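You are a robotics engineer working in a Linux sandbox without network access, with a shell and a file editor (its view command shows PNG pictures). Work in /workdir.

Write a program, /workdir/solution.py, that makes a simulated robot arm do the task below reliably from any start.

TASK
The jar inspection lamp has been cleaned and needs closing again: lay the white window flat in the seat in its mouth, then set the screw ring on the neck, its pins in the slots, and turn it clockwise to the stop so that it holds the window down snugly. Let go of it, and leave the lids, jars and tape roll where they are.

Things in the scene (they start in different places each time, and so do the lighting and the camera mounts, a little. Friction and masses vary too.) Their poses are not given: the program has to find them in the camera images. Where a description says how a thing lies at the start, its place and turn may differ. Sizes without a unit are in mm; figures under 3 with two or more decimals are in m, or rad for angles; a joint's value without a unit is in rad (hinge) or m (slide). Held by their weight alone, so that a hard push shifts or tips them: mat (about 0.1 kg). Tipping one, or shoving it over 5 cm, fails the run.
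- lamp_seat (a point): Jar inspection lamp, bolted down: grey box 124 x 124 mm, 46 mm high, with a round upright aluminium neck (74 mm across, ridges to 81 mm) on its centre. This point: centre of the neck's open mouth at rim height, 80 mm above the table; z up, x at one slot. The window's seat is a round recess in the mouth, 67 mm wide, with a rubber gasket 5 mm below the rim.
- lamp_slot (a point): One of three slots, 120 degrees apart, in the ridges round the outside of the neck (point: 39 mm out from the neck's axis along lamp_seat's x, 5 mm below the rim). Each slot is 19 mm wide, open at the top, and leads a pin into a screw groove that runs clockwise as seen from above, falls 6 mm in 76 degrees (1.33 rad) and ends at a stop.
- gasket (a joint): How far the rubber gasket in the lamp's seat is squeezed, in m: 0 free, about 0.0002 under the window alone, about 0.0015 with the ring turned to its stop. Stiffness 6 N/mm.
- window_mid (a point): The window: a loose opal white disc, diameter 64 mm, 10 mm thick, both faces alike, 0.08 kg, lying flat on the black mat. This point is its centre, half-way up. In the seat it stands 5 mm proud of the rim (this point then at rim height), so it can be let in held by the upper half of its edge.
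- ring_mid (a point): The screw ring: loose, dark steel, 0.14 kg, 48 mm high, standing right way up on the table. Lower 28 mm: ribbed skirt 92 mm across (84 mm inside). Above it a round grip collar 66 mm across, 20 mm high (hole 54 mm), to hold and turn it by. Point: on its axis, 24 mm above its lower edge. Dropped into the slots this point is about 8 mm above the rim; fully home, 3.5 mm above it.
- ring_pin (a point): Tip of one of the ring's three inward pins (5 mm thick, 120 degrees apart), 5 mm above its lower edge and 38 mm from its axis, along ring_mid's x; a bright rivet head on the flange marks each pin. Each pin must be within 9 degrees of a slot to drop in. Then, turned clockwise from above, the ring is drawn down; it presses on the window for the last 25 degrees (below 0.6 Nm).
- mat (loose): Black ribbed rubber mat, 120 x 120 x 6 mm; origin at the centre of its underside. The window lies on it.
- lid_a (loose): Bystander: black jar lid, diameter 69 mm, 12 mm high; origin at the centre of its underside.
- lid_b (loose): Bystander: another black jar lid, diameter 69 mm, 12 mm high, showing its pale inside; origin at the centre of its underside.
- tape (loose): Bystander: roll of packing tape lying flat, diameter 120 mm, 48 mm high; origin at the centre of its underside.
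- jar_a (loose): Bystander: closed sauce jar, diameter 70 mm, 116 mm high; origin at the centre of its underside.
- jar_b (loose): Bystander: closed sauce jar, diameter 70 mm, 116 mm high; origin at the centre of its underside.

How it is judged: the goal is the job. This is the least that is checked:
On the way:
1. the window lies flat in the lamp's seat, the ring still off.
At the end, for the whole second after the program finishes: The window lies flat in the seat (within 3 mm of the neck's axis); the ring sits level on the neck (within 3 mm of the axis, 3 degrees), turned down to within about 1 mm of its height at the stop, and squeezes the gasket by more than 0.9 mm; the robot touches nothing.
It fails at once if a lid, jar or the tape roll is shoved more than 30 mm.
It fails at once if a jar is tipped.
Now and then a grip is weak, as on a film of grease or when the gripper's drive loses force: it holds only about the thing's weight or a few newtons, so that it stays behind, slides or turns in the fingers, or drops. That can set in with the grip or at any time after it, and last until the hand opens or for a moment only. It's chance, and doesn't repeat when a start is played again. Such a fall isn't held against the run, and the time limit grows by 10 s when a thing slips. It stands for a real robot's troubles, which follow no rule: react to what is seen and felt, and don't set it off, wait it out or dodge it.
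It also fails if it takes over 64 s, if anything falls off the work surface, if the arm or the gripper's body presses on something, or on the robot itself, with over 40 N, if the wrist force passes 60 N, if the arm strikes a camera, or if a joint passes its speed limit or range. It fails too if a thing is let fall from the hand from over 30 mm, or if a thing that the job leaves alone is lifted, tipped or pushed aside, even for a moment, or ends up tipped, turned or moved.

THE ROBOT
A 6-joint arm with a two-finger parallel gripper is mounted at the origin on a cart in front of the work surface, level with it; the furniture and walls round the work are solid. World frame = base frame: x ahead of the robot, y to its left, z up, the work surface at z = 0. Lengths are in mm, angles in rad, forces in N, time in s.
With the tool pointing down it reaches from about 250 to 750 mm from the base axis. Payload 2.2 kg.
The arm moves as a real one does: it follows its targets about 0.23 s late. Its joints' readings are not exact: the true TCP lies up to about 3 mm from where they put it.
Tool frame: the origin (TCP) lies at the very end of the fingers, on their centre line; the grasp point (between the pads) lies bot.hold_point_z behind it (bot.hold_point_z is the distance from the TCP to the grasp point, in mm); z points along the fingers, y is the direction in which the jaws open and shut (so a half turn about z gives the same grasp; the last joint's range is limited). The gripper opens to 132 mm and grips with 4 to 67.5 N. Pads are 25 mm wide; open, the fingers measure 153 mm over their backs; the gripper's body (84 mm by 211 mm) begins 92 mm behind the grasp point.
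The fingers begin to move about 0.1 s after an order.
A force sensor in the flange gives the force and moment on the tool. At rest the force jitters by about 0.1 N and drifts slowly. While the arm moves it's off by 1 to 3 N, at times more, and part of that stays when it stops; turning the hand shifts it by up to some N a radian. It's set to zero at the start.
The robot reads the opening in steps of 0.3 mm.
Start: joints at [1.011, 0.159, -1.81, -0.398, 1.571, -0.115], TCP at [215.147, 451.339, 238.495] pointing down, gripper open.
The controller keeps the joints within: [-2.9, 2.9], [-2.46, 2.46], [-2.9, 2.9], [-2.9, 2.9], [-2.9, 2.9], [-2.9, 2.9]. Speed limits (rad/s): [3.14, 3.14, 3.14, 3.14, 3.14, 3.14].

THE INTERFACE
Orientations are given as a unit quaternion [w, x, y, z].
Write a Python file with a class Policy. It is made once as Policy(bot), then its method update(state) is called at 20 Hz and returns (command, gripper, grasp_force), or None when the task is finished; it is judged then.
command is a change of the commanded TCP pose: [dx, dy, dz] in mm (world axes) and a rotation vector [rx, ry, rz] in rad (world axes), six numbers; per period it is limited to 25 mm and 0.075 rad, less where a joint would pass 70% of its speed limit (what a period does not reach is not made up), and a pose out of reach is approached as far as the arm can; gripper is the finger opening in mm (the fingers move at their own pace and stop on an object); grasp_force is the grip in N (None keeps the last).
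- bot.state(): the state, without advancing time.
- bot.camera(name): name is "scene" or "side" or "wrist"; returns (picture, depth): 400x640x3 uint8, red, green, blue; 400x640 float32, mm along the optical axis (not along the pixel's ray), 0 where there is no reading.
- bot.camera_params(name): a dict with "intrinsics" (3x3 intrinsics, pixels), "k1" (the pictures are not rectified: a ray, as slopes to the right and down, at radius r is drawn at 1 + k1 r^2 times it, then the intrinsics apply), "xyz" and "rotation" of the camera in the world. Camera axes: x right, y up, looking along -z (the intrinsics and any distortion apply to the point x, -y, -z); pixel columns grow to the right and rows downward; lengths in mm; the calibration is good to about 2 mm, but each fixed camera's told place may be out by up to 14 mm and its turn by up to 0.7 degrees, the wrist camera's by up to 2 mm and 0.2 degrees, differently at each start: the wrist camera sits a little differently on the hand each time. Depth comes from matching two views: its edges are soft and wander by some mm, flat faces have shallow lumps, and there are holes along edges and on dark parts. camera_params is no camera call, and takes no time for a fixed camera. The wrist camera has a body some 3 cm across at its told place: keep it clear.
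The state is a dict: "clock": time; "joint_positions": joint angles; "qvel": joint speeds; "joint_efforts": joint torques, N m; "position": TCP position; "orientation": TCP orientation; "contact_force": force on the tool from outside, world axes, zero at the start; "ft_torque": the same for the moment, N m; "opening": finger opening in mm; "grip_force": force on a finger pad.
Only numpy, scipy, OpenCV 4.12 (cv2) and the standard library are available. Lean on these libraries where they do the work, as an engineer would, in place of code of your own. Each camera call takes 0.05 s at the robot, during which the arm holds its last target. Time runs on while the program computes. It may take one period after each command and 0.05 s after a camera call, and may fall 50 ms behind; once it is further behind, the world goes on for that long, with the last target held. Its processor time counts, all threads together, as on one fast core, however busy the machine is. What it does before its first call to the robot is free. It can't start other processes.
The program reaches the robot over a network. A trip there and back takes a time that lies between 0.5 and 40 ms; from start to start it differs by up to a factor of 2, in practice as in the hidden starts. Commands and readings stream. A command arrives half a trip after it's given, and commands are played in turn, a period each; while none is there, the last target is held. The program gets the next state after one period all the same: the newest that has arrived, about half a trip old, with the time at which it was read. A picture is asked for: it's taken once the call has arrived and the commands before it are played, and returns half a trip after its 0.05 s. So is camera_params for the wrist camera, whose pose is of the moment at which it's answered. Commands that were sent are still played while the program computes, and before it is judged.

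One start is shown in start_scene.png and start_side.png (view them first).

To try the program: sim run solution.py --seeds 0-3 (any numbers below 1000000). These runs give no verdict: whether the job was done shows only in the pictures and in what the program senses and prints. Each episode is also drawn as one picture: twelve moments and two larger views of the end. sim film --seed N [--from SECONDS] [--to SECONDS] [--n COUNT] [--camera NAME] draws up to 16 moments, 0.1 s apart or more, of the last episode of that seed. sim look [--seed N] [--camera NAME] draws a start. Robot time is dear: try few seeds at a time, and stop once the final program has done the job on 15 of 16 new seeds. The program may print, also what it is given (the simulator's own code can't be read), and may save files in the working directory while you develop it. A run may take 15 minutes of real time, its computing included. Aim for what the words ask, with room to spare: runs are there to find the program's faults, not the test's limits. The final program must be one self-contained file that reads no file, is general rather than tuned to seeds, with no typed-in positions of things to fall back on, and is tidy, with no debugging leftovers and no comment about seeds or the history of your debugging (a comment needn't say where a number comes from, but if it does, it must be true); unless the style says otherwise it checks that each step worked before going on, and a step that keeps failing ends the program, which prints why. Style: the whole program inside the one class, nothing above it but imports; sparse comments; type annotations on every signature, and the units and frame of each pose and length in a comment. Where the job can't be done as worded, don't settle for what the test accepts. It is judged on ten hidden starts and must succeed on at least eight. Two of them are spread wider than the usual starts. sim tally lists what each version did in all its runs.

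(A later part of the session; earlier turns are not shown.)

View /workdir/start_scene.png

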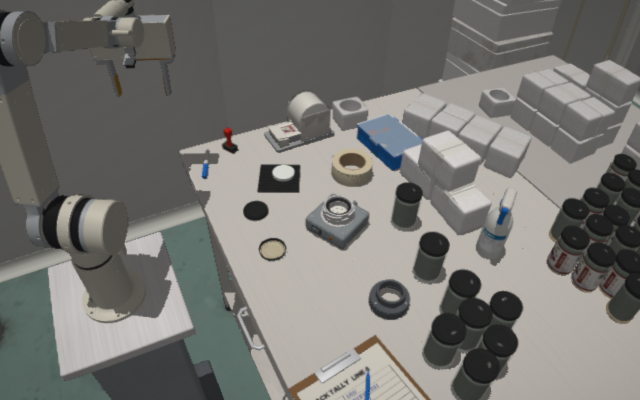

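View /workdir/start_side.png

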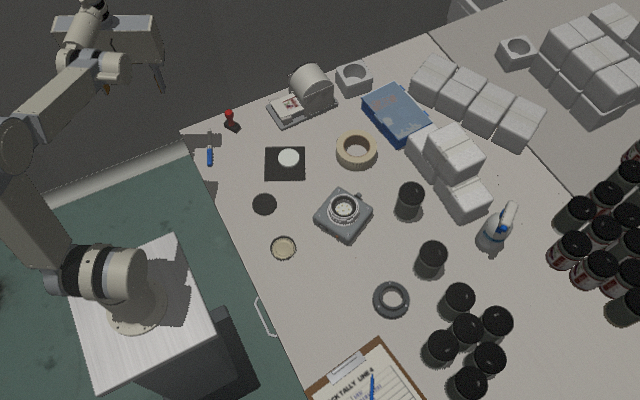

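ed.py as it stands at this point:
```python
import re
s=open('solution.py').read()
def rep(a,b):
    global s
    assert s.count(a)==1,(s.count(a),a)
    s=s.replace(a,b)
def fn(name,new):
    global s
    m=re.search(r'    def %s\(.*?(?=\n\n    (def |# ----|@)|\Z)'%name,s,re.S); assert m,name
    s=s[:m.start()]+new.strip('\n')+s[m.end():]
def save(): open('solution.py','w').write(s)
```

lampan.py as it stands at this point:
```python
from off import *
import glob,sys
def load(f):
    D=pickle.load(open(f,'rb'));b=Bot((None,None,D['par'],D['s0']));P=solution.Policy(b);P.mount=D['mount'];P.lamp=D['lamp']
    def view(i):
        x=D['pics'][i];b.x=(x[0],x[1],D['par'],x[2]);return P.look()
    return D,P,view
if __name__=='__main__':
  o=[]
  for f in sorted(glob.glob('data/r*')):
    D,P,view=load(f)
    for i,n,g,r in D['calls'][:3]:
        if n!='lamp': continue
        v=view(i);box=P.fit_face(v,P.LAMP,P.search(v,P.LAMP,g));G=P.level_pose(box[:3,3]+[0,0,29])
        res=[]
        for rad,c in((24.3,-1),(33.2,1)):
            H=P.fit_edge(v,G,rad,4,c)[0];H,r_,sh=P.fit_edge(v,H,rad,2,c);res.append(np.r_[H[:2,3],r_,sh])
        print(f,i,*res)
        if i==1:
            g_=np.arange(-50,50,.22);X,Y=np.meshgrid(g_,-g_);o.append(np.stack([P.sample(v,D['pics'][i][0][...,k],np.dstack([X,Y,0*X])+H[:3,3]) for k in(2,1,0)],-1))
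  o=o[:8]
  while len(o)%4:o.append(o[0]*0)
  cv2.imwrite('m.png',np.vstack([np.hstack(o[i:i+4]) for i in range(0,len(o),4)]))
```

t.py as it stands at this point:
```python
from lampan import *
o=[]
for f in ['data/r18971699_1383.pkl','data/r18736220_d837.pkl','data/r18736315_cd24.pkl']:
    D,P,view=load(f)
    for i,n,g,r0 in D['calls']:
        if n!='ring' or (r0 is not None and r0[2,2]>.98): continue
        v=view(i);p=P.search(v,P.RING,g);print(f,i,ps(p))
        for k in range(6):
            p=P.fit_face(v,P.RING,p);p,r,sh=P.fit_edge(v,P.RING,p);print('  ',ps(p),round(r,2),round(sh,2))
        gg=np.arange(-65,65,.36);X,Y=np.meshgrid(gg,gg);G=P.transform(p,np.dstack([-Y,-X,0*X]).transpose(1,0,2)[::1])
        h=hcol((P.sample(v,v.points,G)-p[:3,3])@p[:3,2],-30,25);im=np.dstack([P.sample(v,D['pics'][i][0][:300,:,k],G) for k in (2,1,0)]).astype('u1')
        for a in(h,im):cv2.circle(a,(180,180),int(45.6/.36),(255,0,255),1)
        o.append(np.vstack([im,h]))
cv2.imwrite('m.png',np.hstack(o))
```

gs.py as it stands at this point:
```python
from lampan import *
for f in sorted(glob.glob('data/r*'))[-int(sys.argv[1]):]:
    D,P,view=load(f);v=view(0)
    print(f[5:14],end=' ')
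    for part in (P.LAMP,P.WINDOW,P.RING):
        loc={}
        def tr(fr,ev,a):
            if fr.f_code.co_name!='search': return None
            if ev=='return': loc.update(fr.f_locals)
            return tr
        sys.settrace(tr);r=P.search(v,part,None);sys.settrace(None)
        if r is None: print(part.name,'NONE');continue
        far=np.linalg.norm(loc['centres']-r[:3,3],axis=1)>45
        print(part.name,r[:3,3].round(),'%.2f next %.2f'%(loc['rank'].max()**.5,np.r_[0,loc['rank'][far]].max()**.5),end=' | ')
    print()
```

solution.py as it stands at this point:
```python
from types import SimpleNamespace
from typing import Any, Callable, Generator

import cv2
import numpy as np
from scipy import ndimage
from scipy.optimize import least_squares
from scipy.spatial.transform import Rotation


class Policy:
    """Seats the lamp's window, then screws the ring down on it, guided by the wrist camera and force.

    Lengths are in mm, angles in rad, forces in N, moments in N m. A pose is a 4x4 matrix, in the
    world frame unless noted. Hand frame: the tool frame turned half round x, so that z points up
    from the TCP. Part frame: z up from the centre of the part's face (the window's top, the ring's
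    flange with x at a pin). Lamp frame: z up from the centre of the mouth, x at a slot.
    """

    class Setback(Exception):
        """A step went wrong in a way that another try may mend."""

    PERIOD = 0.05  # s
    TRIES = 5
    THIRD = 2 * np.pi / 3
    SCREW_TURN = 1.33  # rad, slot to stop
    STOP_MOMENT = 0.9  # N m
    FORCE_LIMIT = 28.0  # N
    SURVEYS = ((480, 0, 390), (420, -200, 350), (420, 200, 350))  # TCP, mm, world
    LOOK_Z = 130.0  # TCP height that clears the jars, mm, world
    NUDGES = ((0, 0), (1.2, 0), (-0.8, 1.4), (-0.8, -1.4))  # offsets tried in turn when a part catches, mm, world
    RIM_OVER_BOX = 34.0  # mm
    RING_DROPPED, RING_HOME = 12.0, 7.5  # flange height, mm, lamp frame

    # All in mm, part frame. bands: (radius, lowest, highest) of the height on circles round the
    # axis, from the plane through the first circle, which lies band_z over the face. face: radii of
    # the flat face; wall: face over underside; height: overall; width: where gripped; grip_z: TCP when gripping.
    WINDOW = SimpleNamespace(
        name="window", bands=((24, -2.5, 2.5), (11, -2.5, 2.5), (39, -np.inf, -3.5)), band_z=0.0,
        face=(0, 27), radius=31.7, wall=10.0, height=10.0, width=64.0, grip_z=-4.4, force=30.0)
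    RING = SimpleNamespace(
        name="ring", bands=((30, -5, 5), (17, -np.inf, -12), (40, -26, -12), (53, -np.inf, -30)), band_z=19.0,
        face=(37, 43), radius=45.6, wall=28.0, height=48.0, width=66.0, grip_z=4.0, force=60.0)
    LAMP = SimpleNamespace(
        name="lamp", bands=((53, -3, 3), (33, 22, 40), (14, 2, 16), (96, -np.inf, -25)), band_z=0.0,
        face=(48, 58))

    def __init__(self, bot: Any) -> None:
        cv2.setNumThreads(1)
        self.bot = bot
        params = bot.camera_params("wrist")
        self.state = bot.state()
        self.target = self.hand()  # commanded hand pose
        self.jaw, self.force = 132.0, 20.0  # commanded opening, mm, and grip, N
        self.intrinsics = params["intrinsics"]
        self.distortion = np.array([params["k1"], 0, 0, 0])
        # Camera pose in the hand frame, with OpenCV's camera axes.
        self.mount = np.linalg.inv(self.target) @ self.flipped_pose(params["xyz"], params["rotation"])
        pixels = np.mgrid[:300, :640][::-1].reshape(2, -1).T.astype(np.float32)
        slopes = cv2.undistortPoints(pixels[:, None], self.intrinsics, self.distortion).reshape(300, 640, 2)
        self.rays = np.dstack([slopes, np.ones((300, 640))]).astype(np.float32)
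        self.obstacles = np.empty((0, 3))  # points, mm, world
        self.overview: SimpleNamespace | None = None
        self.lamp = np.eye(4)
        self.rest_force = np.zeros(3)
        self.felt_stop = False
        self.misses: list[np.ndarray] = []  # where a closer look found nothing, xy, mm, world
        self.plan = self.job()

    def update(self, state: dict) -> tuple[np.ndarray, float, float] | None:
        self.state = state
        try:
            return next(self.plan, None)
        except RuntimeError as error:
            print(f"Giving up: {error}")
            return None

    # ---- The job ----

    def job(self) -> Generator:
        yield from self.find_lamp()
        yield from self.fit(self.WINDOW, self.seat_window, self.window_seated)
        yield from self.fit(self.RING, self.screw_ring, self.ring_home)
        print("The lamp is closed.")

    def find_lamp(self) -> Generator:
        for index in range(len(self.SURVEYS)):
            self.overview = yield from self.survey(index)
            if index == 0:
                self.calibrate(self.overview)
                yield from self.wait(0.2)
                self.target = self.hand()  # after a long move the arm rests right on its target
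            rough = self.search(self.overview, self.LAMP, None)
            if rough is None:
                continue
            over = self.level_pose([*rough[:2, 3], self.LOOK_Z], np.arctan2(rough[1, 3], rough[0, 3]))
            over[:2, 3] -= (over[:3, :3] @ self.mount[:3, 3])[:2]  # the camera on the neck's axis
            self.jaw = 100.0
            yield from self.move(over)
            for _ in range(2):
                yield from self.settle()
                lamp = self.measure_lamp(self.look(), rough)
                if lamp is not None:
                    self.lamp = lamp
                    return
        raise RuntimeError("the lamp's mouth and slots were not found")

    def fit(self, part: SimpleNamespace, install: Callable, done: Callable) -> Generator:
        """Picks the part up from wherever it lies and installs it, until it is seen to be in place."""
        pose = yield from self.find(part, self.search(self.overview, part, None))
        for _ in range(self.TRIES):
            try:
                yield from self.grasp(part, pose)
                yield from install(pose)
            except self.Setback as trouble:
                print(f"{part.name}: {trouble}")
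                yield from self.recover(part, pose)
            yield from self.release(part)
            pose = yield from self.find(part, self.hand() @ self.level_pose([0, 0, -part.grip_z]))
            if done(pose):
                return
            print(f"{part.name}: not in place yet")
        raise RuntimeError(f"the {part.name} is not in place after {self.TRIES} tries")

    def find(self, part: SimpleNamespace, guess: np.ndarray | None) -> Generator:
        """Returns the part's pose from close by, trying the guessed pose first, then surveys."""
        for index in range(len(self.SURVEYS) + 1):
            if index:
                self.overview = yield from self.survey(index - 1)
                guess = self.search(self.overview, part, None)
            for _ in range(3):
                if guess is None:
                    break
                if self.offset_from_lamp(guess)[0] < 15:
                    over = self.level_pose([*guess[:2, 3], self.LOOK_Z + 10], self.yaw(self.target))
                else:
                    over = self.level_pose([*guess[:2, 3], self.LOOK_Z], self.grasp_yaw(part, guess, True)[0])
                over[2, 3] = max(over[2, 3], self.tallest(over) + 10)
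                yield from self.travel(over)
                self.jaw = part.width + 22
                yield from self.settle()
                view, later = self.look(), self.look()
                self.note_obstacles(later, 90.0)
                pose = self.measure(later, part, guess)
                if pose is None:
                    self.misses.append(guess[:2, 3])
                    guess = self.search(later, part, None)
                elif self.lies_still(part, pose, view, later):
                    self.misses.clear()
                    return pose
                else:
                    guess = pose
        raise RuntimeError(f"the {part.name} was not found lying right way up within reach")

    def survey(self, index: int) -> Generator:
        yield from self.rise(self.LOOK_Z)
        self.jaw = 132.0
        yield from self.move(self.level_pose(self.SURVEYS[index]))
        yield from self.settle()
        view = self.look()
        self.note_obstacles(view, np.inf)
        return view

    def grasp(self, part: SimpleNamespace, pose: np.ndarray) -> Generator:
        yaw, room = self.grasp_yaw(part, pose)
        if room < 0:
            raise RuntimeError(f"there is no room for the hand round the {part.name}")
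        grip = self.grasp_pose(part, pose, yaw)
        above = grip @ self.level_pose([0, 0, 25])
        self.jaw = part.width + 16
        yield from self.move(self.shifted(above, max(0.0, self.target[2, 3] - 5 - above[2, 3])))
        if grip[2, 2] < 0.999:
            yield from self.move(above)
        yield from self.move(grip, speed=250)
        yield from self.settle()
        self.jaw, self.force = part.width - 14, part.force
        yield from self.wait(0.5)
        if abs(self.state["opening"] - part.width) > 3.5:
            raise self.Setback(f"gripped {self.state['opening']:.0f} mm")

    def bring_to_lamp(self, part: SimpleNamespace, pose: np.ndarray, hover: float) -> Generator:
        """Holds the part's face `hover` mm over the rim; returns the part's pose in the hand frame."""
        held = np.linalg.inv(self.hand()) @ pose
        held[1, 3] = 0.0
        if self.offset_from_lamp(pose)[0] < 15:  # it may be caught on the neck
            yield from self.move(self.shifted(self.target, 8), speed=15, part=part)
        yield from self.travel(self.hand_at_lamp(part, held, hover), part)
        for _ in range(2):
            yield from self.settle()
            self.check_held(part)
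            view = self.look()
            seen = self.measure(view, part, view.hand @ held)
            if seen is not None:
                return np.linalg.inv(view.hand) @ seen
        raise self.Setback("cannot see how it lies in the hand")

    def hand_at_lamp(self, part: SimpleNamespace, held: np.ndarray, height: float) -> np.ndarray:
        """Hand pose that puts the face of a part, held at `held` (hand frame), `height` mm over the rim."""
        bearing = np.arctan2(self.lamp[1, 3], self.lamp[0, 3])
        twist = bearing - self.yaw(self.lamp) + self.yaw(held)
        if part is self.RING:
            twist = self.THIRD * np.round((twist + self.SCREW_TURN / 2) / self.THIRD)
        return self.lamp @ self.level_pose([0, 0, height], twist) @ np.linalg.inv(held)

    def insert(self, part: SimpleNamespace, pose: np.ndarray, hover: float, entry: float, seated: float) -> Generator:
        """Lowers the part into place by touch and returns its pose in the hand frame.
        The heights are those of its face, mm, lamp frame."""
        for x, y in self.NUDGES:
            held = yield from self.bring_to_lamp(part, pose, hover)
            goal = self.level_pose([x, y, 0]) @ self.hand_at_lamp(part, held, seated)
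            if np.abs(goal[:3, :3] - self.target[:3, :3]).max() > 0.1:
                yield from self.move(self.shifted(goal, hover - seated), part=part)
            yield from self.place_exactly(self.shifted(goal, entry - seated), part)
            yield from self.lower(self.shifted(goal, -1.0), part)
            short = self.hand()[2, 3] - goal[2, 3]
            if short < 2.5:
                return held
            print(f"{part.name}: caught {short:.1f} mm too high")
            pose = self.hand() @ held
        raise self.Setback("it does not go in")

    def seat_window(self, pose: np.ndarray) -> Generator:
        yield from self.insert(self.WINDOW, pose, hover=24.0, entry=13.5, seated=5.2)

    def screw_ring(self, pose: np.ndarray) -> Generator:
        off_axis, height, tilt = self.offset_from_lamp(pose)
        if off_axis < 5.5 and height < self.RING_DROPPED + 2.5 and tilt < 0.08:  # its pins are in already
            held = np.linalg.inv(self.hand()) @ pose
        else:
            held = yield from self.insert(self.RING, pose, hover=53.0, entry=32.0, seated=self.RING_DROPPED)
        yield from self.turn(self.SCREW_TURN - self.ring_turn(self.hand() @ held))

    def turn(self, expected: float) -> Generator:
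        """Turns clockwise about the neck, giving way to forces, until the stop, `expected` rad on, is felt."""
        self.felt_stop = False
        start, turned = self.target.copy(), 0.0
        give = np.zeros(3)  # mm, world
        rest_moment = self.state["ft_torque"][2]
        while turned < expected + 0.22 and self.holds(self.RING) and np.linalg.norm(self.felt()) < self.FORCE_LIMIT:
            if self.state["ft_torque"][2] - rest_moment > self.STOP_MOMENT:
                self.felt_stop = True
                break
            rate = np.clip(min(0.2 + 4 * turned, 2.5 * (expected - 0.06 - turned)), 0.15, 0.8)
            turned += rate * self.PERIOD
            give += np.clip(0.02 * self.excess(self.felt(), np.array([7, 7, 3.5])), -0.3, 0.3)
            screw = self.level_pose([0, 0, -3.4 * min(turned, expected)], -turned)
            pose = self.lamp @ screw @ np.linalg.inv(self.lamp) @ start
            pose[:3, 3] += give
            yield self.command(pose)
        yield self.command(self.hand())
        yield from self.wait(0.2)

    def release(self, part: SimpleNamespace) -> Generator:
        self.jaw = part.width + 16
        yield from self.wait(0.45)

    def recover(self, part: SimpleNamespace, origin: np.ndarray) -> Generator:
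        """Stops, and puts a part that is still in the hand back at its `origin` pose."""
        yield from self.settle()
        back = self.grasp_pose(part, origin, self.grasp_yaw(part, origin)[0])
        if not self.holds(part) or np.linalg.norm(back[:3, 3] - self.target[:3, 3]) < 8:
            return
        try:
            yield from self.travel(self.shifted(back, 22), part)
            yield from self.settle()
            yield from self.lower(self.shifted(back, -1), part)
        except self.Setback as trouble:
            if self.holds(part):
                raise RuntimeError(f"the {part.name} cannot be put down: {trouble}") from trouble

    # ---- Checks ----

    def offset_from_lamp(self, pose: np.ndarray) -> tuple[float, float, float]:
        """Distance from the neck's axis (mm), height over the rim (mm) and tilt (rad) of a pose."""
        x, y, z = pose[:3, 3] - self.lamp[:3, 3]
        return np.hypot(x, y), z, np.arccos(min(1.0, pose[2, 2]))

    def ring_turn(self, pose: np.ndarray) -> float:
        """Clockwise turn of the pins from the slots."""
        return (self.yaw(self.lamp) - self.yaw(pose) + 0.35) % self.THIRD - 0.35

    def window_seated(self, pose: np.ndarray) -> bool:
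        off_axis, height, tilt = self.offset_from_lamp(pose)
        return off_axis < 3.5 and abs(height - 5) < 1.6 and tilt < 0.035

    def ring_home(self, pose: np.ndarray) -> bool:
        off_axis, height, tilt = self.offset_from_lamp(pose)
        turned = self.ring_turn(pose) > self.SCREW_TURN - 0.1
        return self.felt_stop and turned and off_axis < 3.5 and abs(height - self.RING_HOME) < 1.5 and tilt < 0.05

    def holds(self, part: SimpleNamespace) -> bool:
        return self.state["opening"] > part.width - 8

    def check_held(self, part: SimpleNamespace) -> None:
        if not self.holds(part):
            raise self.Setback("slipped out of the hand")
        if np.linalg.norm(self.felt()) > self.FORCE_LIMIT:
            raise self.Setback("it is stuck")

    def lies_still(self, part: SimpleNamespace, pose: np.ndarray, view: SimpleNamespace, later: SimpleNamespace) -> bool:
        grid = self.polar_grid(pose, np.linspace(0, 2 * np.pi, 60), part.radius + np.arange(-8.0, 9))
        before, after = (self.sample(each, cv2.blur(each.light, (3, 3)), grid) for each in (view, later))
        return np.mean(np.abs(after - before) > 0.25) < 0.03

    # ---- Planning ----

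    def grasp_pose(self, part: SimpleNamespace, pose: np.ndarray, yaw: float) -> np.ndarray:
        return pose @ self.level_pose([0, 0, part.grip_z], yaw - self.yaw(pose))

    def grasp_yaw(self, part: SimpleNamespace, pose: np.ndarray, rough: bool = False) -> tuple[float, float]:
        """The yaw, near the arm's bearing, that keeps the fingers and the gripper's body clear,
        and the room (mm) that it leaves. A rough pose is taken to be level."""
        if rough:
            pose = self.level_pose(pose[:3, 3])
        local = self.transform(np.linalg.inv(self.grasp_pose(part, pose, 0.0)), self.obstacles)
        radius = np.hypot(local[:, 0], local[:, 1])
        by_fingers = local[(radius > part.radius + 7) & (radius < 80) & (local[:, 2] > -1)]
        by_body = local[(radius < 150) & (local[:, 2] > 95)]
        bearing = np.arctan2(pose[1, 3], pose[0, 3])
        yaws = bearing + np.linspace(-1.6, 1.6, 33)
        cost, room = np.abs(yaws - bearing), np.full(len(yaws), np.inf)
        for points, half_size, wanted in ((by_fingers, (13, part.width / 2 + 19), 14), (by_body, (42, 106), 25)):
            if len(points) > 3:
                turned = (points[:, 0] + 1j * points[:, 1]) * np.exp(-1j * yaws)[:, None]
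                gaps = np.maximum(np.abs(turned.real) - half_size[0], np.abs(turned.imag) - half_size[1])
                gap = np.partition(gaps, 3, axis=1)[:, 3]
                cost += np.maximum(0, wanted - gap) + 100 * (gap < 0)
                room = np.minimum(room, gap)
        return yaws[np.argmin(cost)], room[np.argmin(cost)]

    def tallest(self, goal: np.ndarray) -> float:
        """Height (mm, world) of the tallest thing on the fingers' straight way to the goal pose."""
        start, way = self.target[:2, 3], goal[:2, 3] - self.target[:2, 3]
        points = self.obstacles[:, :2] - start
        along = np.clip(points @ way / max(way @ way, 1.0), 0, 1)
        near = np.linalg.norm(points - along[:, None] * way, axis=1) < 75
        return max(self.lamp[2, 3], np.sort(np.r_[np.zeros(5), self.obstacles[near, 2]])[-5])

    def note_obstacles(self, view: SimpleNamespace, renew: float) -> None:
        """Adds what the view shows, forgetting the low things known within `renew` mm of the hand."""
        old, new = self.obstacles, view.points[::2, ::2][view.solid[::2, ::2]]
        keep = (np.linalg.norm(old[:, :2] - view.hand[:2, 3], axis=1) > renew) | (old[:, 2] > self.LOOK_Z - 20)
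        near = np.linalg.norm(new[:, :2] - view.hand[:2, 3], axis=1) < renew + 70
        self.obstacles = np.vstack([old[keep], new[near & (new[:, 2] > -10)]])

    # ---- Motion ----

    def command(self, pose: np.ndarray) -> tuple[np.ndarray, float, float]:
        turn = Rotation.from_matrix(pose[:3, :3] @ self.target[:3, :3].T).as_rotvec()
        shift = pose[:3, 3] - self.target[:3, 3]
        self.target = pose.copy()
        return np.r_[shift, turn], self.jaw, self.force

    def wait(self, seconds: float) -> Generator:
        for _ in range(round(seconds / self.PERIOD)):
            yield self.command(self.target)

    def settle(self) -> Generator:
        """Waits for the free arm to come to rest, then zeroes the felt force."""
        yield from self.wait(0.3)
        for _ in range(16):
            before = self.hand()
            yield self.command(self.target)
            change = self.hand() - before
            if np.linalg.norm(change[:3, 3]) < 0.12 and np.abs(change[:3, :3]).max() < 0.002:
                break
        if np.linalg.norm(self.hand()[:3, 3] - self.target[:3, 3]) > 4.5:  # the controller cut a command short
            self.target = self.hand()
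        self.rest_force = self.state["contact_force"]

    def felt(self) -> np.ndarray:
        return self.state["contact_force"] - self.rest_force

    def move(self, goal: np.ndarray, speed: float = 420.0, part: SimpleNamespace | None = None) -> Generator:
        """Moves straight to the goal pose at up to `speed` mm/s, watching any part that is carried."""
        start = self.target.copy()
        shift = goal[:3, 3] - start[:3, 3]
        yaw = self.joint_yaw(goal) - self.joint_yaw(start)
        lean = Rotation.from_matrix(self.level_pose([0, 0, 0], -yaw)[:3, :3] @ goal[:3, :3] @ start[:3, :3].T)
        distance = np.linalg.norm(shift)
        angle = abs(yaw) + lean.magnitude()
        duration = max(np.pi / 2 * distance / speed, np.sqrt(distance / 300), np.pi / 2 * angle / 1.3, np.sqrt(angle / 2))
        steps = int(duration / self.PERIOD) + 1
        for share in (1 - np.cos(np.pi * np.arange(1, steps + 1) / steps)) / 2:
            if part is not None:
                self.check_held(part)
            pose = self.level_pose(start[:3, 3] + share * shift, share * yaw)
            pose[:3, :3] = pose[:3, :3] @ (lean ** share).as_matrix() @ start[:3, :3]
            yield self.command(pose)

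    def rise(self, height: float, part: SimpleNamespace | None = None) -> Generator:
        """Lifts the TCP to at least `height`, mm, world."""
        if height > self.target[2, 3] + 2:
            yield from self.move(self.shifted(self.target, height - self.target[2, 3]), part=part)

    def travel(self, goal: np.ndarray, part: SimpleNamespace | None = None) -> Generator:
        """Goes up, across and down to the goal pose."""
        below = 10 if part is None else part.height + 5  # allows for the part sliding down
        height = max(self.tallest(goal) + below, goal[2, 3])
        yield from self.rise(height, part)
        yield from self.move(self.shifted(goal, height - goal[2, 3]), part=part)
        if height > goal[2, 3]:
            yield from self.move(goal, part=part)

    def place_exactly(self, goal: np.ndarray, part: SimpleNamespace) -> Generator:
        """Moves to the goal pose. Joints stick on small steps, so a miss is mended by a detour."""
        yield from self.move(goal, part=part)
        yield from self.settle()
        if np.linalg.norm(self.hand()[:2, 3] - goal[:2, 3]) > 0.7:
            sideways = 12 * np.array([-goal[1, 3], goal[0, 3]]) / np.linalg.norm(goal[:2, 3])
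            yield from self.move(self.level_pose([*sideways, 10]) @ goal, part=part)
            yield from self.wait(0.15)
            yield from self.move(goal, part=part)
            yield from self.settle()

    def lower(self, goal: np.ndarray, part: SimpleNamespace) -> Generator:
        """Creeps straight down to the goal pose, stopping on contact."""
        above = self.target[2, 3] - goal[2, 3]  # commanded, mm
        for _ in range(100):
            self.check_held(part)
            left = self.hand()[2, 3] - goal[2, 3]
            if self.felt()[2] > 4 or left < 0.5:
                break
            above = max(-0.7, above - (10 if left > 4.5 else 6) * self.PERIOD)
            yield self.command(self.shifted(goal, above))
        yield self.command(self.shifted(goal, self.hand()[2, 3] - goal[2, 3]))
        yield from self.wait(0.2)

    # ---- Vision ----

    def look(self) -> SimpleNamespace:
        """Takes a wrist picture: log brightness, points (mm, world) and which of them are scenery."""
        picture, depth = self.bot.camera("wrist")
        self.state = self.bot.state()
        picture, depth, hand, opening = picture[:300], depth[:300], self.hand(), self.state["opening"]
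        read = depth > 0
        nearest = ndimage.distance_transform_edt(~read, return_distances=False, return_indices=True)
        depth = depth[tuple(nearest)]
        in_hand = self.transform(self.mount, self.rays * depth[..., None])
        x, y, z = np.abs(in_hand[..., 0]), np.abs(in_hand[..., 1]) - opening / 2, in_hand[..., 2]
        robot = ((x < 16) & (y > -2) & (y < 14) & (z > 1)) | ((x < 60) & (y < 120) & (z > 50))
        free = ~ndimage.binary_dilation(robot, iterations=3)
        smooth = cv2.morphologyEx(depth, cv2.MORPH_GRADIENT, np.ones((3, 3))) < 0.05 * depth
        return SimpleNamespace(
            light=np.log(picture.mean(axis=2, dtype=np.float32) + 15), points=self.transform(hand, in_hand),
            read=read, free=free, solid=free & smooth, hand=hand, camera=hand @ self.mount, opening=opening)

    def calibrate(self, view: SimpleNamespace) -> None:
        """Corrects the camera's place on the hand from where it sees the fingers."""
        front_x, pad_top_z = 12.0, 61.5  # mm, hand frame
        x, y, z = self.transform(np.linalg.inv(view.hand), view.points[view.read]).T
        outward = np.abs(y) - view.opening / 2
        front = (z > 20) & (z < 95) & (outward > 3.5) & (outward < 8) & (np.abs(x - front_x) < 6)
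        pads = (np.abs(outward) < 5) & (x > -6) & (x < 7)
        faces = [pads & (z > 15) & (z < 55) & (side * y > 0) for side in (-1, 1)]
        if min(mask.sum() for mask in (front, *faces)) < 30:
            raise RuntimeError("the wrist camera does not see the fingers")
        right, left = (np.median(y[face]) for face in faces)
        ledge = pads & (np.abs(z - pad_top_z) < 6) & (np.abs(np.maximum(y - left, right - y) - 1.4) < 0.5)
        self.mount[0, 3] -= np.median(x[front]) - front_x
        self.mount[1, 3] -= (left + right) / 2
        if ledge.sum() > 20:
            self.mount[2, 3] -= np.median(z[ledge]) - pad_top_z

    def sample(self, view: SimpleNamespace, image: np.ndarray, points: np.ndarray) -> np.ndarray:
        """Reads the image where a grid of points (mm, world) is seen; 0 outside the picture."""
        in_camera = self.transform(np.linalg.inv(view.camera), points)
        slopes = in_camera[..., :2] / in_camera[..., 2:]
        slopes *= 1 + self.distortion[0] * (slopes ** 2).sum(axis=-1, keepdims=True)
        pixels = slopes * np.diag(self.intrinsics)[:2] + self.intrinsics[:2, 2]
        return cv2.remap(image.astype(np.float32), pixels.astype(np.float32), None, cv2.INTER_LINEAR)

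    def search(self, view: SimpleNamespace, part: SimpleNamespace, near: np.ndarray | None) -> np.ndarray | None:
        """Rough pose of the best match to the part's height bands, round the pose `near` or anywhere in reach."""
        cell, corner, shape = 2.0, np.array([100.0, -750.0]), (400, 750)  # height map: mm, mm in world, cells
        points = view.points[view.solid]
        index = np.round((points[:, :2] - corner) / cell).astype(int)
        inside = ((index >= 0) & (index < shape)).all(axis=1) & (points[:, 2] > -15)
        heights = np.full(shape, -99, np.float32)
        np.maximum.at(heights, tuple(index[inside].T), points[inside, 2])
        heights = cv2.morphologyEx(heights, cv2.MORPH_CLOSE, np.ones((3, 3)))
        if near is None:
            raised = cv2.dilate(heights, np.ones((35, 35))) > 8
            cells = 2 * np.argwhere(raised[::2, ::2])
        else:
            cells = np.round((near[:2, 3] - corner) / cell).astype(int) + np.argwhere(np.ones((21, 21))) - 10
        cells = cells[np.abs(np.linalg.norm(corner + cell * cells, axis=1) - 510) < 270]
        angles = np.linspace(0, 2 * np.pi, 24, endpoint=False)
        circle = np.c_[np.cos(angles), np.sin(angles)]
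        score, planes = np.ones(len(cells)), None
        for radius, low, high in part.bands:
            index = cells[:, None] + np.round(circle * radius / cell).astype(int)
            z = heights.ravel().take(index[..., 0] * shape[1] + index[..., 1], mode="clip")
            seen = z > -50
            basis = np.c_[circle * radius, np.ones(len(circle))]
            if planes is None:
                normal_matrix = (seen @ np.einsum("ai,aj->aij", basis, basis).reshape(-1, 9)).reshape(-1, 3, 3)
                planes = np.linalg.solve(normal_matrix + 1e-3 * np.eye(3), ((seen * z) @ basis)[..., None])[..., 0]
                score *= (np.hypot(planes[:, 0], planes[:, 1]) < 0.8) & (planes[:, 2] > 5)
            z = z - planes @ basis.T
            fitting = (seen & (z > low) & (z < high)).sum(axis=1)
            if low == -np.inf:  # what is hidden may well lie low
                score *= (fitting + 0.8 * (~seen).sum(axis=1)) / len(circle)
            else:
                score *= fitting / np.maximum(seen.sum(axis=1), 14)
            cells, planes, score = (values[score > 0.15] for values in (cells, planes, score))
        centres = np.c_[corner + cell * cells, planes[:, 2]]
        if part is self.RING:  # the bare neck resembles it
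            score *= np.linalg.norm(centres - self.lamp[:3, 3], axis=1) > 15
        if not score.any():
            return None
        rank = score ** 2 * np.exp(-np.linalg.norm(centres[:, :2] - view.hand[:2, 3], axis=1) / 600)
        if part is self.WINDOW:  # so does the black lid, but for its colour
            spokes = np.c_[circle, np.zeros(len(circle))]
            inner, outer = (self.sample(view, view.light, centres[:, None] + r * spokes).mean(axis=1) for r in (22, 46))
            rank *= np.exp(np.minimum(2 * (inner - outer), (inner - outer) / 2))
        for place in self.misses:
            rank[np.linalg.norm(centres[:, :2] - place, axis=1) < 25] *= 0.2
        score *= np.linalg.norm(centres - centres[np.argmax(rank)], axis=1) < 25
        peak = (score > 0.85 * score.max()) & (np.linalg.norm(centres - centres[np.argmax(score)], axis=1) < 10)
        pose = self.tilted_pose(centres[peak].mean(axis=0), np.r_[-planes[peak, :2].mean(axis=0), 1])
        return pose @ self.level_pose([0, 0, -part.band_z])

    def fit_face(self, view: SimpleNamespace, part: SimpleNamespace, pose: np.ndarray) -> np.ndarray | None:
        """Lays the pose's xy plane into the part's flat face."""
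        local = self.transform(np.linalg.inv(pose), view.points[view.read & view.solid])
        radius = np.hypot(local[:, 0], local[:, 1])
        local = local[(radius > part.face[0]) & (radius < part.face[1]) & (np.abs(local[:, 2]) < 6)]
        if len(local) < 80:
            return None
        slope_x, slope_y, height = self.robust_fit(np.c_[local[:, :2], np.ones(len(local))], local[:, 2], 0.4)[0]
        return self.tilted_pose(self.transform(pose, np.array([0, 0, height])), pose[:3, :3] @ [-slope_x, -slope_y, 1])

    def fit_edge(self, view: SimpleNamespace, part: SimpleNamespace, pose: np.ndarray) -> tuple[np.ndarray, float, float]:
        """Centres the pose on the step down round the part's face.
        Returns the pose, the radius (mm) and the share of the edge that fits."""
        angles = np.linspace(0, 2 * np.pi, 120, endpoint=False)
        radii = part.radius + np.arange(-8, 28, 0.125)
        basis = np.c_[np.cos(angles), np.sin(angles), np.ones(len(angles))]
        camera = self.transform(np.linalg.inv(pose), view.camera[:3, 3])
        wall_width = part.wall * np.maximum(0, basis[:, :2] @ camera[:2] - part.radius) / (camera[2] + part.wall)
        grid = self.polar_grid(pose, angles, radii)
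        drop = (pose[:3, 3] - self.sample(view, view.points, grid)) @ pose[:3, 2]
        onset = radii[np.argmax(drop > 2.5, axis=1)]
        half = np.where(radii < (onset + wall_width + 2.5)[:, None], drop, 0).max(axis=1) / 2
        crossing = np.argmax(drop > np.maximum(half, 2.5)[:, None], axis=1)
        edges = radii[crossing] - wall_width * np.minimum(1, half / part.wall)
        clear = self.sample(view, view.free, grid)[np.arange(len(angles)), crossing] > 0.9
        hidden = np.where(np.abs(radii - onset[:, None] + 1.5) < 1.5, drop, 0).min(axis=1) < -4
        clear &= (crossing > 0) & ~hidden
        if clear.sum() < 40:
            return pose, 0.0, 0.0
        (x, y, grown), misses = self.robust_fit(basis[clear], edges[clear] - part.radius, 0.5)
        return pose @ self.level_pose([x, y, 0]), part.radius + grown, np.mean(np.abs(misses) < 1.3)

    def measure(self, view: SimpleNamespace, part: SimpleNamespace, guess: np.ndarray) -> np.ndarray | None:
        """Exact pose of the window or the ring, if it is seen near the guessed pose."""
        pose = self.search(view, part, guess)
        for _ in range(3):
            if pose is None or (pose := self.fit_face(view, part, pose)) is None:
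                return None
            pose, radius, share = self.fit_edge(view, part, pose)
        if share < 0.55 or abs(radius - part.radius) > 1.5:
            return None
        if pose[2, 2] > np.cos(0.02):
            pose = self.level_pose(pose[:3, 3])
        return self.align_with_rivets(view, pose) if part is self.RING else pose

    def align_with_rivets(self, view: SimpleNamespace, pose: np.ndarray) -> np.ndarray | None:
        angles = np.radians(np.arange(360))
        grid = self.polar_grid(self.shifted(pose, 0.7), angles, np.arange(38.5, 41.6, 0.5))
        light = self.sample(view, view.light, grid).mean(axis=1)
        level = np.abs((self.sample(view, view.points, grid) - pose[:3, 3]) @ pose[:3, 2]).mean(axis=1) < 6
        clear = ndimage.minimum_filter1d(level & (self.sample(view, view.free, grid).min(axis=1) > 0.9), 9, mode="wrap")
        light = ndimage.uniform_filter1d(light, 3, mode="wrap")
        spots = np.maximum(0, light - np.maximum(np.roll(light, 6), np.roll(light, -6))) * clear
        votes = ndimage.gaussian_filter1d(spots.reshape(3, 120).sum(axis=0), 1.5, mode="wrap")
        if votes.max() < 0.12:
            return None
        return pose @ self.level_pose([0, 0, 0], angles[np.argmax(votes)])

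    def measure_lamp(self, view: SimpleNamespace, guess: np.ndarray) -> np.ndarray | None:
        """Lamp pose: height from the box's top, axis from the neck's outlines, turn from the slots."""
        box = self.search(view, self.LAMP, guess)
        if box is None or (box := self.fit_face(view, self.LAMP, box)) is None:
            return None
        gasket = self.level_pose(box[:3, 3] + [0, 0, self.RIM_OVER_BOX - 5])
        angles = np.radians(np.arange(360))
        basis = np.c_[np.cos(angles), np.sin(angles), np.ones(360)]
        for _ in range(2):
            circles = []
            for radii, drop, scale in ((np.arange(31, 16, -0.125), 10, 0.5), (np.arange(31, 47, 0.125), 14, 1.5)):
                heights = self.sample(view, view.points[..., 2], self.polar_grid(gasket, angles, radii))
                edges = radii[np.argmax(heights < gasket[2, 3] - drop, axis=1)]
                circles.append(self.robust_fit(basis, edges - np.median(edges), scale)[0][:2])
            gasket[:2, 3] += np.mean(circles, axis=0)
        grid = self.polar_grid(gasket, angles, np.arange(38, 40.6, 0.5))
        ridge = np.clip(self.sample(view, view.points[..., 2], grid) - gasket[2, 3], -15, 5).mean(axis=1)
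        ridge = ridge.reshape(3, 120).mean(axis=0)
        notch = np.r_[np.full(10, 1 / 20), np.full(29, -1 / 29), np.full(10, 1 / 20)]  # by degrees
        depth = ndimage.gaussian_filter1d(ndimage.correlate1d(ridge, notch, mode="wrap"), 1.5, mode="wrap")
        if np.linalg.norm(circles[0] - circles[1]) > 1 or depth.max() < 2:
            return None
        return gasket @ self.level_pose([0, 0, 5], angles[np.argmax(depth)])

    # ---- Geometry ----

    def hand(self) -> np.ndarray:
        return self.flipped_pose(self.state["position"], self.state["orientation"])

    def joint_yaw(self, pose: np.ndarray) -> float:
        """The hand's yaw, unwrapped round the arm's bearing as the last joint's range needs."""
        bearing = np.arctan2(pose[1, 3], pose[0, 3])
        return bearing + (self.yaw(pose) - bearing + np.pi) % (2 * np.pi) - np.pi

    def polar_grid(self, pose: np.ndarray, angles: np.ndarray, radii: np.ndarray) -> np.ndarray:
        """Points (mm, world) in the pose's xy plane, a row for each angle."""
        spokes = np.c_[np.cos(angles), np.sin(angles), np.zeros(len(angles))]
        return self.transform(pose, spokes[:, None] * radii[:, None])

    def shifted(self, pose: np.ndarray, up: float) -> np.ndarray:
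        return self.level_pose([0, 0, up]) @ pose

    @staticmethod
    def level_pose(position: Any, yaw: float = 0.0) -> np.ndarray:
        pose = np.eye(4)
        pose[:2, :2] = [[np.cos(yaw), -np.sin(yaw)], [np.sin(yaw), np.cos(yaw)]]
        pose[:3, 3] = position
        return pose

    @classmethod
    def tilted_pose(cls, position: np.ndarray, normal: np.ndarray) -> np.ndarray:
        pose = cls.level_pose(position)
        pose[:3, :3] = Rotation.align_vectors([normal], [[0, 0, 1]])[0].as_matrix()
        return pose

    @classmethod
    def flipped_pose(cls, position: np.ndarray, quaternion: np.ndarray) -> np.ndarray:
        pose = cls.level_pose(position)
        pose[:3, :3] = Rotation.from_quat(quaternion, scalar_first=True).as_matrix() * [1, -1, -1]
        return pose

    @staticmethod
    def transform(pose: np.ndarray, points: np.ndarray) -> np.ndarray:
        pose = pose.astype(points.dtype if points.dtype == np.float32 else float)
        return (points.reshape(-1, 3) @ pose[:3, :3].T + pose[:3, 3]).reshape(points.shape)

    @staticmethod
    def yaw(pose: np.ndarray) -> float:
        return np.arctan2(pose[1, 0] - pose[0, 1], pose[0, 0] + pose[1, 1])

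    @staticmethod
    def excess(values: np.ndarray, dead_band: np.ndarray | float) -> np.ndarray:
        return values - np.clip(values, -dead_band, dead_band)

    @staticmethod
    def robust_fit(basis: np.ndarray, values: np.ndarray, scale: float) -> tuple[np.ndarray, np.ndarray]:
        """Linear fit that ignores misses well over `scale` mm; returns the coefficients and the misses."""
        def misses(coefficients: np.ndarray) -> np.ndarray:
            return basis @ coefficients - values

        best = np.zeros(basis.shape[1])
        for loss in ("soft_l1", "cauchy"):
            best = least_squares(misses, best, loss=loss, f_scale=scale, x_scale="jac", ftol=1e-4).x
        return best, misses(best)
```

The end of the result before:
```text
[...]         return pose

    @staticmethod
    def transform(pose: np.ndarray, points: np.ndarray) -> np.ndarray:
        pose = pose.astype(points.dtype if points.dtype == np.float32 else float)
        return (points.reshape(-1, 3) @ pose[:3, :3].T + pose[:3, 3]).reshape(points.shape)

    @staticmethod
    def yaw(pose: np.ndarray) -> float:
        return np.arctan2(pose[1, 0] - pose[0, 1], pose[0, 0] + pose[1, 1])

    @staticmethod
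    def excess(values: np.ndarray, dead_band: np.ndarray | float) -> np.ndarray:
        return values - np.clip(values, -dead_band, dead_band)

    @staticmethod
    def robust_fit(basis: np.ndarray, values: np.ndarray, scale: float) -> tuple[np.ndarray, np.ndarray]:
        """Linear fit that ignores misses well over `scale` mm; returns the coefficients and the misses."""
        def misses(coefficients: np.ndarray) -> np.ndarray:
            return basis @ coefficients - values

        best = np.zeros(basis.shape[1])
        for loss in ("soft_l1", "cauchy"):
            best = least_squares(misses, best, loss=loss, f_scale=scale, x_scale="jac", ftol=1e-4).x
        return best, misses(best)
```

```bash
cd /workdir; cat > e9.py <<'E'
from ed import *
import ed
fn('settle','''
    def settle(self) -> Generator:
        """Waits for the free arm to come to rest, then zeroes the felt force."""
        yield from self.wait(0.3)
        for _ in range(20):
            before = self.hand()
            yield self.command(self.target)
            change, miss = self.hand() - before, self.hand() - self.target
            still = np.linalg.norm(change[:3, 3]) < 0.12 and np.abs(change[:3, :3]).max() < 0.002
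            if still and np.linalg.norm(miss[:3, 3]) < 3:
                break
        else:
            self.target = self.hand()  # the controller cut a command short
        self.rest_force = self.state["contact_force"]
''')
fn('place_exactly','''
    def place_exactly(self, goal: np.ndarray, part: SimpleNamespace) -> Generator:
        """Moves to the goal pose. Joints stick on small steps, so a miss is mended by a detour."""
        sideways = 12 * np.array([-goal[1, 3], goal[0, 3]]) / np.linalg.norm(goal[:2, 3])  # mm, world
        for detours in range(3):
            if detours:
                yield from self.move(self.level_pose([*sideways, 10]) @ goal, part=part)
                yield from self.wait(0.15)
            yield from self.move(goal, part=part)
            yield from self.settle()
            if np.linalg.norm(self.hand()[:2, 3] - goal[:2, 3]) < 0.7:
                return
            if detours:
                self.target = self.hand()
''')
fn('search','''
    def height_map(self, view: SimpleNamespace) -> np.ndarray:
        """Height (mm, world) of each map cell; -99 where it is not seen."""
        points = view.points[view.solid]
        index = np.round((points[:, :2] - self.MAP_CORNER) / self.MAP_CELL).astype(int)
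        inside = ((index >= 0) & (index < self.MAP_SHAPE)).all(axis=1) & (points[:, 2] > -15)
        heights = np.full(self.MAP_SHAPE, -99, np.float32)
        np.maximum.at(heights, tuple(index[inside].T), points[inside, 2])
        return cv2.morphologyEx(heights, cv2.MORPH_CLOSE, np.ones((3, 3)))

    def match_bands(self, heights: np.ndarray, part: SimpleNamespace,
                    cells: np.ndarray) -> tuple[np.ndarray, np.ndarray, np.ndarray]:
        """Keeps the map cells that the part's bands fit round: their centres (mm, world), slopes and scores."""
        angles = np.linspace(0, 2 * np.pi, 24, endpoint=False)
        circle = np.c_[np.cos(angles), np.sin(angles)]
        score, planes = np.ones(len(cells)), None
        for radius, low, high in part.bands:
            index = cells[:, None] + np.round(circle * radius / self.MAP_CELL).astype(int)
            z = heights.ravel().take(index[..., 0] * heights.shape[1] + index[..., 1], mode="clip")
            seen = z > -50
            basis = np.c_[circle * radius, np.ones(len(circle))]
            if planes is None:
                normal_matrix = (seen @ np.einsum("ai,aj->aij", basis, basis).reshape(-1, 9)).reshape(-1, 3, 3)
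                planes = np.linalg.solve(normal_matrix + 1e-3 * np.eye(3), ((seen * z) @ basis)[..., None])[..., 0]
                score *= (np.hypot(planes[:, 0], planes[:, 1]) < 0.8) & (planes[:, 2] > 5)
            z = z - planes @ basis.T
            fitting = (seen & (z > low) & (z < high)).sum(axis=1)
            if low == -np.inf:  # what is hidden may well lie low
                score *= (fitting + 0.8 * (~seen).sum(axis=1)) / len(circle)
            else:
                score *= fitting / np.maximum(seen.sum(axis=1), 14)
            cells, planes, score = (values[score > 0.15] for values in (cells, planes, score))
        return np.c_[self.MAP_CORNER + self.MAP_CELL * cells, planes[:, 2]], planes[:, :2], score

    def search(self, view: SimpleNamespace, part: SimpleNamespace, near: np.ndarray | None) -> np.ndarray | None:
        """Rough pose of the best match to the part, round the pose `near` or anywhere in reach."""
        heights = self.height_map(view)
        if near is None:
            cells = 2 * np.argwhere(cv2.dilate(heights, np.ones((35, 35)))[::2, ::2] > 8)
        else:
            middle = np.round((near[:2, 3] - self.MAP_CORNER) / self.MAP_CELL).astype(int)
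            cells = middle + np.argwhere(np.ones((21, 21))) - 10
        reach = np.linalg.norm(self.MAP_CORNER + self.MAP_CELL * cells, axis=1)  # mm from the base axis
        centres, slopes, score = self.match_bands(heights, part, cells[(reach > 240) & (reach < 780)])
        if part is self.RING:  # the bare neck resembles it
            score *= np.linalg.norm(centres - self.lamp[:3, 3], axis=1) > 15
        if not score.any():
            return None
        rank = score ** 2 * np.exp(-np.linalg.norm(centres[:, :2] - view.hand[:2, 3], axis=1) / 600)
        if part is self.WINDOW:  # the black lid resembles it, but is darker than its surroundings
            spokes = self.polar_grid(np.eye(4), np.linspace(0, 2 * np.pi, 24, endpoint=False), np.array([22, 46]))
            inner, outer = (self.sample(view, view.light, centres[:, None] + spokes[:, k]).mean(axis=1) for k in (0, 1))
            rank *= np.exp(np.minimum(2 * (inner - outer), (inner - outer) / 2))
        for place in self.misses:
            rank[np.linalg.norm(centres[:, :2] - place, axis=1) < 25] *= 0.2
        score *= np.linalg.norm(centres - centres[np.argmax(rank)], axis=1) < 25
        peak = (score > 0.85 * score.max()) & (np.linalg.norm(centres - centres[np.argmax(score)], axis=1) < 10)
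        pose = self.tilted_pose(centres[peak].mean(axis=0), np.r_[-slopes[peak].mean(axis=0), 1])
        return pose @ self.level_pose([0, 0, -part.band_z])
''')
rep("""flange height, mm, lamp frame
""","""flange height, mm, lamp frame
    MAP_CORNER, MAP_CELL, MAP_SHAPE = np.array([100.0, -750.0]), 2.0, (400, 750)  # xy, mm, world; mm; cells
""")
rep("""    # axis, from the plane through the first circle, which lies band_z over the face. face: radii of
    # the flat face; wall: face over underside; height: overall; width: where gripped; grip_z: TCP when gripping.
""","""    # axis, from the plane through the first circle, which lies band_z over the face. face: radii of
    # the flat face; radius: its edge as the depth picture shows it; wall: face over underside;
    # height: overall; width: where gripped; grip_z: TCP when gripping. force: grip, N.
""")
rep("self.lamp = np.eye(4)\n","self.lamp = np.eye(4)  # lamp pose, mm, world\n")
rep("self.rest_force = np.zeros(3)\n","self.rest_force = np.zeros(3)  # N, world\n")
rep("# commanded hand pose\n","# commanded hand pose, mm, world\n")
rep("# Camera pose in the hand frame, with","# Camera pose, mm, hand frame, with")
rep("""            pose[:3, 3] += give""","""            pose[:3, 3] += give""")
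rep("self.level_pose([0, 0, -3.4 * min(turned, expected)], -turned)","self.level_pose([0, 0, -fall * min(turned, expected)], -turned)  # mm, lamp frame")
rep("        give = np.zeros(3)  # mm, world\n","        give = np.zeros(3)  # mm, world\n        fall = (self.RING_DROPPED - self.RING_HOME) / self.SCREW_TURN  # mm a radian\n")
rep("""        duration = max(np.pi / 2 * distance / speed, np.sqrt(distance / 300), np.pi / 2 * angle / 1.3, np.sqrt(angle / 2))
""","""        duration = max(np.pi / 2 * max(distance / speed, angle / 1.3), np.sqrt(max(distance / 300, angle / 2)))
""")
rep("""    def fit_edge(self, view: SimpleNamespace, part: SimpleNamespace, pose: np.ndarray) -> tuple""","""    def fit_edge(self, view: SimpleNamespace, part: SimpleNamespace,
                 pose: np.ndarray) -> tuple""")
rep("""    def lies_still(self, part: SimpleNamespace, pose: np.ndarray, view: SimpleNamespace, later: SimpleNamespace) -> bool:""","""    def lies_still(self, part: SimpleNamespace, pose: np.ndarray, view: SimpleNamespace,
                   later: SimpleNamespace) -> bool:""")
save()
E
python3 e9.py; awk 'length>120{print FILENAME": "FNR}' solution.py; cat > t.py <<'E'
from lampan import *
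V=[];S=[]
def spy(name,fn,*a):
    loc={}
    def tr(fr,ev,x):
        if fr.f_code.co_name!=name: return None
        if ev=='return': loc.update(fr.f_locals)
        return tr
    sys.settrace(tr);r=fn(*a);sys.settrace(None);return r,loc
for f in sorted(glob.glob('data/r*'))[7:]:
    D,P,view=load(f)
    for i,n,g,r0 in D['calls']:
        if r0 is None or n=='window': continue
        v=view(i)
        if n=='ring':
            r,l=spy('align_with_rivets',P.measure,v,P.RING,g)
            if r is None: print('lost',f,i);continue
            w=l['votes'];k=w.argmax();V.append((w.max(),np.roll(w,-k)[10:-10].max()/w.max(),v.opening<70))
        else:
            r,l=spy('measure_lamp',P.measure_lamp,v,g);w=l['depth'];k=w.argmax();S.append((w.max(),np.roll(w,-k)[20:-20].max()/w.max(),np.linalg.norm(l['circles'][0]-l['circles'][1])))
V=np.array(V);S=np.array(S);print(len(V),V[V[:,0].argsort()][:6],V[V[:,1].argsort()][-5:]);print(len(S),S.min(0),S.max(0))
E
python3 t.py; python3 gs.py 60 | awk -F'|' '{print $2 $3}' | sort -u | awk '{print $(NF-2),$NF}' | sort | head -4; sed -n 175,330p solution.py
```

```text
103 [[0.28 0.07 1.  ]
 [0.33 0.08 1.  ]
 [0.37 0.03 1.  ]
 [0.39 0.04 1.  ]
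 [0.4  0.05 1.  ]
 [0.41 0.08 1.  ]] [[0.76 0.08 0.  ]
 [0.65 0.11 0.  ]
 [0.5  0.14 1.  ]
 [1.18 0.38 0.  ]
 [0.85 0.39 0.  ]]
34 [7.11 0.3  0.11] [9.18 0.72 0.54]
0.19 0.00
0.40 0.00
0.51 0.00
0.51 0.00
            yield from self.move(above)
        yield from self.move(grip, speed=250)
        yield from self.settle()
        self.jaw, self.force = part.width - 14, part.force
        yield from self.wait(0.5)
        if abs(self.state["opening"] - part.width) > 3.5:
            raise self.Setback(f"gripped {self.state['opening']:.0f} mm")

    def bring_to_lamp(self, part: SimpleNamespace, pose: np.ndarray, hover: float) -> Generator:
        """Holds the part's face `hover` mm over the rim; returns the part's pose in the hand frame."""
        held = np.linalg.inv(self.hand()) @ pose
        held[1, 3] = 0.0
        if self.offset_from_lamp(pose)[0] < 15:  # it may be caught on the neck
            yield from self.move(self.shifted(self.target, 8), speed=15, part=part)
        yield from self.travel(self.hand_at_lamp(part, held, hover), part)
        for _ in range(2):
            yield from self.settle()
            self.check_held(part)
            view = self.look()
            seen = self.measure(view, part, view.hand @ held)
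            if seen is not None:
                return np.linalg.inv(view.hand) @ seen
        raise self.Setback("cannot see how it lies in the hand")

    def hand_at_lamp(self, part: SimpleNamespace, held: np.ndarray, height: float) -> np.ndarray:
        """Hand pose that puts the face of a part, held at `held` (hand frame), `height` mm over the rim."""
        bearing = np.arctan2(self.lamp[1, 3], self.lamp[0, 3])
        twist = bearing - self.yaw(self.lamp) + self.yaw(held)
        if part is self.RING:
            twist = self.THIRD * np.round((twist + self.SCREW_TURN / 2) / self.THIRD)
        return self.lamp @ self.level_pose([0, 0, height], twist) @ np.linalg.inv(held)

    def insert(self, part: SimpleNamespace, pose: np.ndarray, hover: float, entry: float, seated: float) -> Generator:
        """Lowers the part into place by touch and returns its pose in the hand frame.
        The heights are those of its face, mm, lamp frame."""
        for x, y in self.NUDGES:
            held = yield from self.bring_to_lamp(part, pose, hover)
            goal = self.level_pose([x, y, 0]) @ self.hand_at_lamp(part, held, seated)
            if np.abs(goal[:3, :3] - self.target[:3, :3]).max() > 0.1:
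                yield from self.move(self.shifted(goal, hover - seated), part=part)
            yield from self.place_exactly(self.shifted(goal, entry - seated), part)
            yield from self.lower(self.shifted(goal, -1.0), part)
            short = self.hand()[2, 3] - goal[2, 3]
            if short < 2.5:
                return held
            print(f"{part.name}: caught {short:.1f} mm too high")
            pose = self.hand() @ held
        raise self.Setback("it does not go in")

    def seat_window(self, pose: np.ndarray) -> Generator:
        yield from self.insert(self.WINDOW, pose, hover=24.0, entry=13.5, seated=5.2)

    def screw_ring(self, pose: np.ndarray) -> Generator:
        off_axis, height, tilt = self.offset_from_lamp(pose)
        if off_axis < 5.5 and height < self.RING_DROPPED + 2.5 and tilt < 0.08:  # its pins are in already
            held = np.linalg.inv(self.hand()) @ pose
        else:
            held = yield from self.insert(self.RING, pose, hover=53.0, entry=32.0, seated=self.RING_DROPPED)
        yield from self.turn(self.SCREW_TURN - self.ring_turn(self.hand() @ held))

    def turn(self, expected: float) -> Generator:
        """Turns clockwise about the neck, giving way to forces, until the stop, `expected` rad on, is felt."""
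        self.felt_stop = False
        start, turned = self.target.copy(), 0.0
        give = np.zeros(3)  # mm, world
        fall = (self.RING_DROPPED - self.RING_HOME) / self.SCREW_TURN  # mm a radian
        rest_moment = self.state["ft_torque"][2]
        while turned < expected + 0.22 and self.holds(self.RING) and np.linalg.norm(self.felt()) < self.FORCE_LIMIT:
            if self.state["ft_torque"][2] - rest_moment > self.STOP_MOMENT:
                self.felt_stop = True
                break
            rate = np.clip(min(0.2 + 4 * turned, 2.5 * (expected - 0.06 - turned)), 0.15, 0.8)
            turned += rate * self.PERIOD
            give += np.clip(0.02 * self.excess(self.felt(), np.array([7, 7, 3.5])), -0.3, 0.3)
            screw = self.level_pose([0, 0, -fall * min(turned, expected)], -turned)  # mm, lamp frame
            pose = self.lamp @ screw @ np.linalg.inv(self.lamp) @ start
            pose[:3, 3] += give
            yield self.command(pose)
        yield self.command(self.hand())
        yield from self.wait(0.2)

    def release(self, part: SimpleNamespace) -> Generator:
        self.jaw = part.width + 16
        yield from self.wait(0.45)

    def recover(self, part: SimpleNamespace, origin: np.ndarray) -> Generator:
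        """Stops, and puts a part that is still in the hand back at its `origin` pose."""
        yield from self.settle()
        back = self.grasp_pose(part, origin, self.grasp_yaw(part, origin)[0])
        if not self.holds(part) or np.linalg.norm(back[:3, 3] - self.target[:3, 3]) < 8:
            return
        try:
            yield from self.travel(self.shifted(back, 22), part)
            yield from self.settle()
            yield from self.lower(self.shifted(back, -1), part)
        except self.Setback as trouble:
            if self.holds(part):
                raise RuntimeError(f"the {part.name} cannot be put down: {trouble}") from trouble

    # ---- Checks ----

    def offset_from_lamp(self, pose: np.ndarray) -> tuple[float, float, float]:
        """Distance from the neck's axis (mm), height over the rim (mm) and tilt (rad) of a pose."""
        x, y, z = pose[:3, 3] - self.lamp[:3, 3]
        return np.hypot(x, y), z, np.arccos(min(1.0, pose[2, 2]))

    def ring_turn(self, pose: np.ndarray) -> float:
        """Clockwise turn of the pins from the slots."""
        return (self.yaw(self.lamp) - self.yaw(pose) + 0.35) % self.THIRD - 0.35

    def window_seated(self, pose: np.ndarray) -> bool:
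        off_axis, height, tilt = self.offset_from_lamp(pose)
        return off_axis < 3.5 and abs(height - 5) < 1.6 and tilt < 0.035

    def ring_home(self, pose: np.ndarray) -> bool:
        off_axis, height, tilt = self.offset_from_lamp(pose)
        turned = self.ring_turn(pose) > self.SCREW_TURN - 0.1
        return self.felt_stop and turned and off_axis < 3.5 and abs(height - self.RING_HOME) < 1.5 and tilt < 0.05

    def holds(self, part: SimpleNamespace) -> bool:
        return self.state["opening"] > part.width - 8

    def check_held(self, part: SimpleNamespace) -> None:
        if not self.holds(part):
            raise self.Setback("slipped out of the hand")
        if np.linalg.norm(self.felt()) > self.FORCE_LIMIT:
            raise self.Setback("it is stuck")

    def lies_still(self, part: SimpleNamespace, pose: np.ndarray, view: SimpleNamespace,
                   later: SimpleNamespace) -> bool:
        grid = self.polar_grid(pose, np.linspace(0, 2 * np.pi, 60), part.radius + np.arange(-8.0, 9))
        before, after = (self.sample(each, cv2.blur(each.light, (3, 3)), grid) for each in (view, later))
        return np.mean(np.abs(after - before) > 0.25) < 0.03

    # ---- Planning ----

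    def grasp_pose(self, part: SimpleNamespace, pose: np.ndarray, yaw: float) -> np.ndarray:
        return pose @ self.level_pose([0, 0, part.grip_z], yaw - self.yaw(pose))

    def grasp_yaw(self, part: SimpleNamespace, pose: np.ndarray, rough: bool = False) -> tuple[float, float]:
        """The yaw, near the arm's bearing, that keeps the fingers and the gripper's body clear,
        and the room (mm) that it leaves. A rough pose is taken to be level."""
        if rough:
            pose = self.level_pose(pose[:3, 3])
        local = self.transform(np.linalg.inv(self.grasp_pose(part, pose, 0.0)), self.obstacles)
        radius = np.hypot(local[:, 0], local[:, 1])
        by_fingers = local[(radius > part.radius + 7) & (radius < 80) & (local[:, 2] > -1)]
        by_body = local[(radius < 150) & (local[:, 2] > 95)]
        bearing = np.arctan2(pose[1, 3], pose[0, 3])
        yaws = bearing + np.linspace(-1.6, 1.6, 33)
        cost, room = np.abs(yaws - bearing), np.full(len(yaws), np.inf)
        for points, half_size, wanted in ((by_fingers, (13, part.width / 2 + 19), 14), (by_body, (42, 106), 25)):
            if len(points) > 3:
                turned = (points[:, 0] + 1j * points[:, 1]) * np.exp(-1j * yaws)[:, None]
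                gaps = np.maximum(np.abs(turned.real) - half_size[0], np.abs(turned.imag) - half_size[1])
                gap = np.partition(gaps, 3, axis=1)[:, 3]
Traceback (most recent call last):
  File "/workdir/gs.py", line 3, in <module>
    D,P,view=load(f);v=view(0)
                       ~~~~^^^
  File "/workdir/lampan.py", line 6, in view
    x=D['pics'][i];b.x=(x[0],x[1],D['par'],x[2]);return P.look()
      ~~~~~~~~~^^^
IndexError: list index out of range
```

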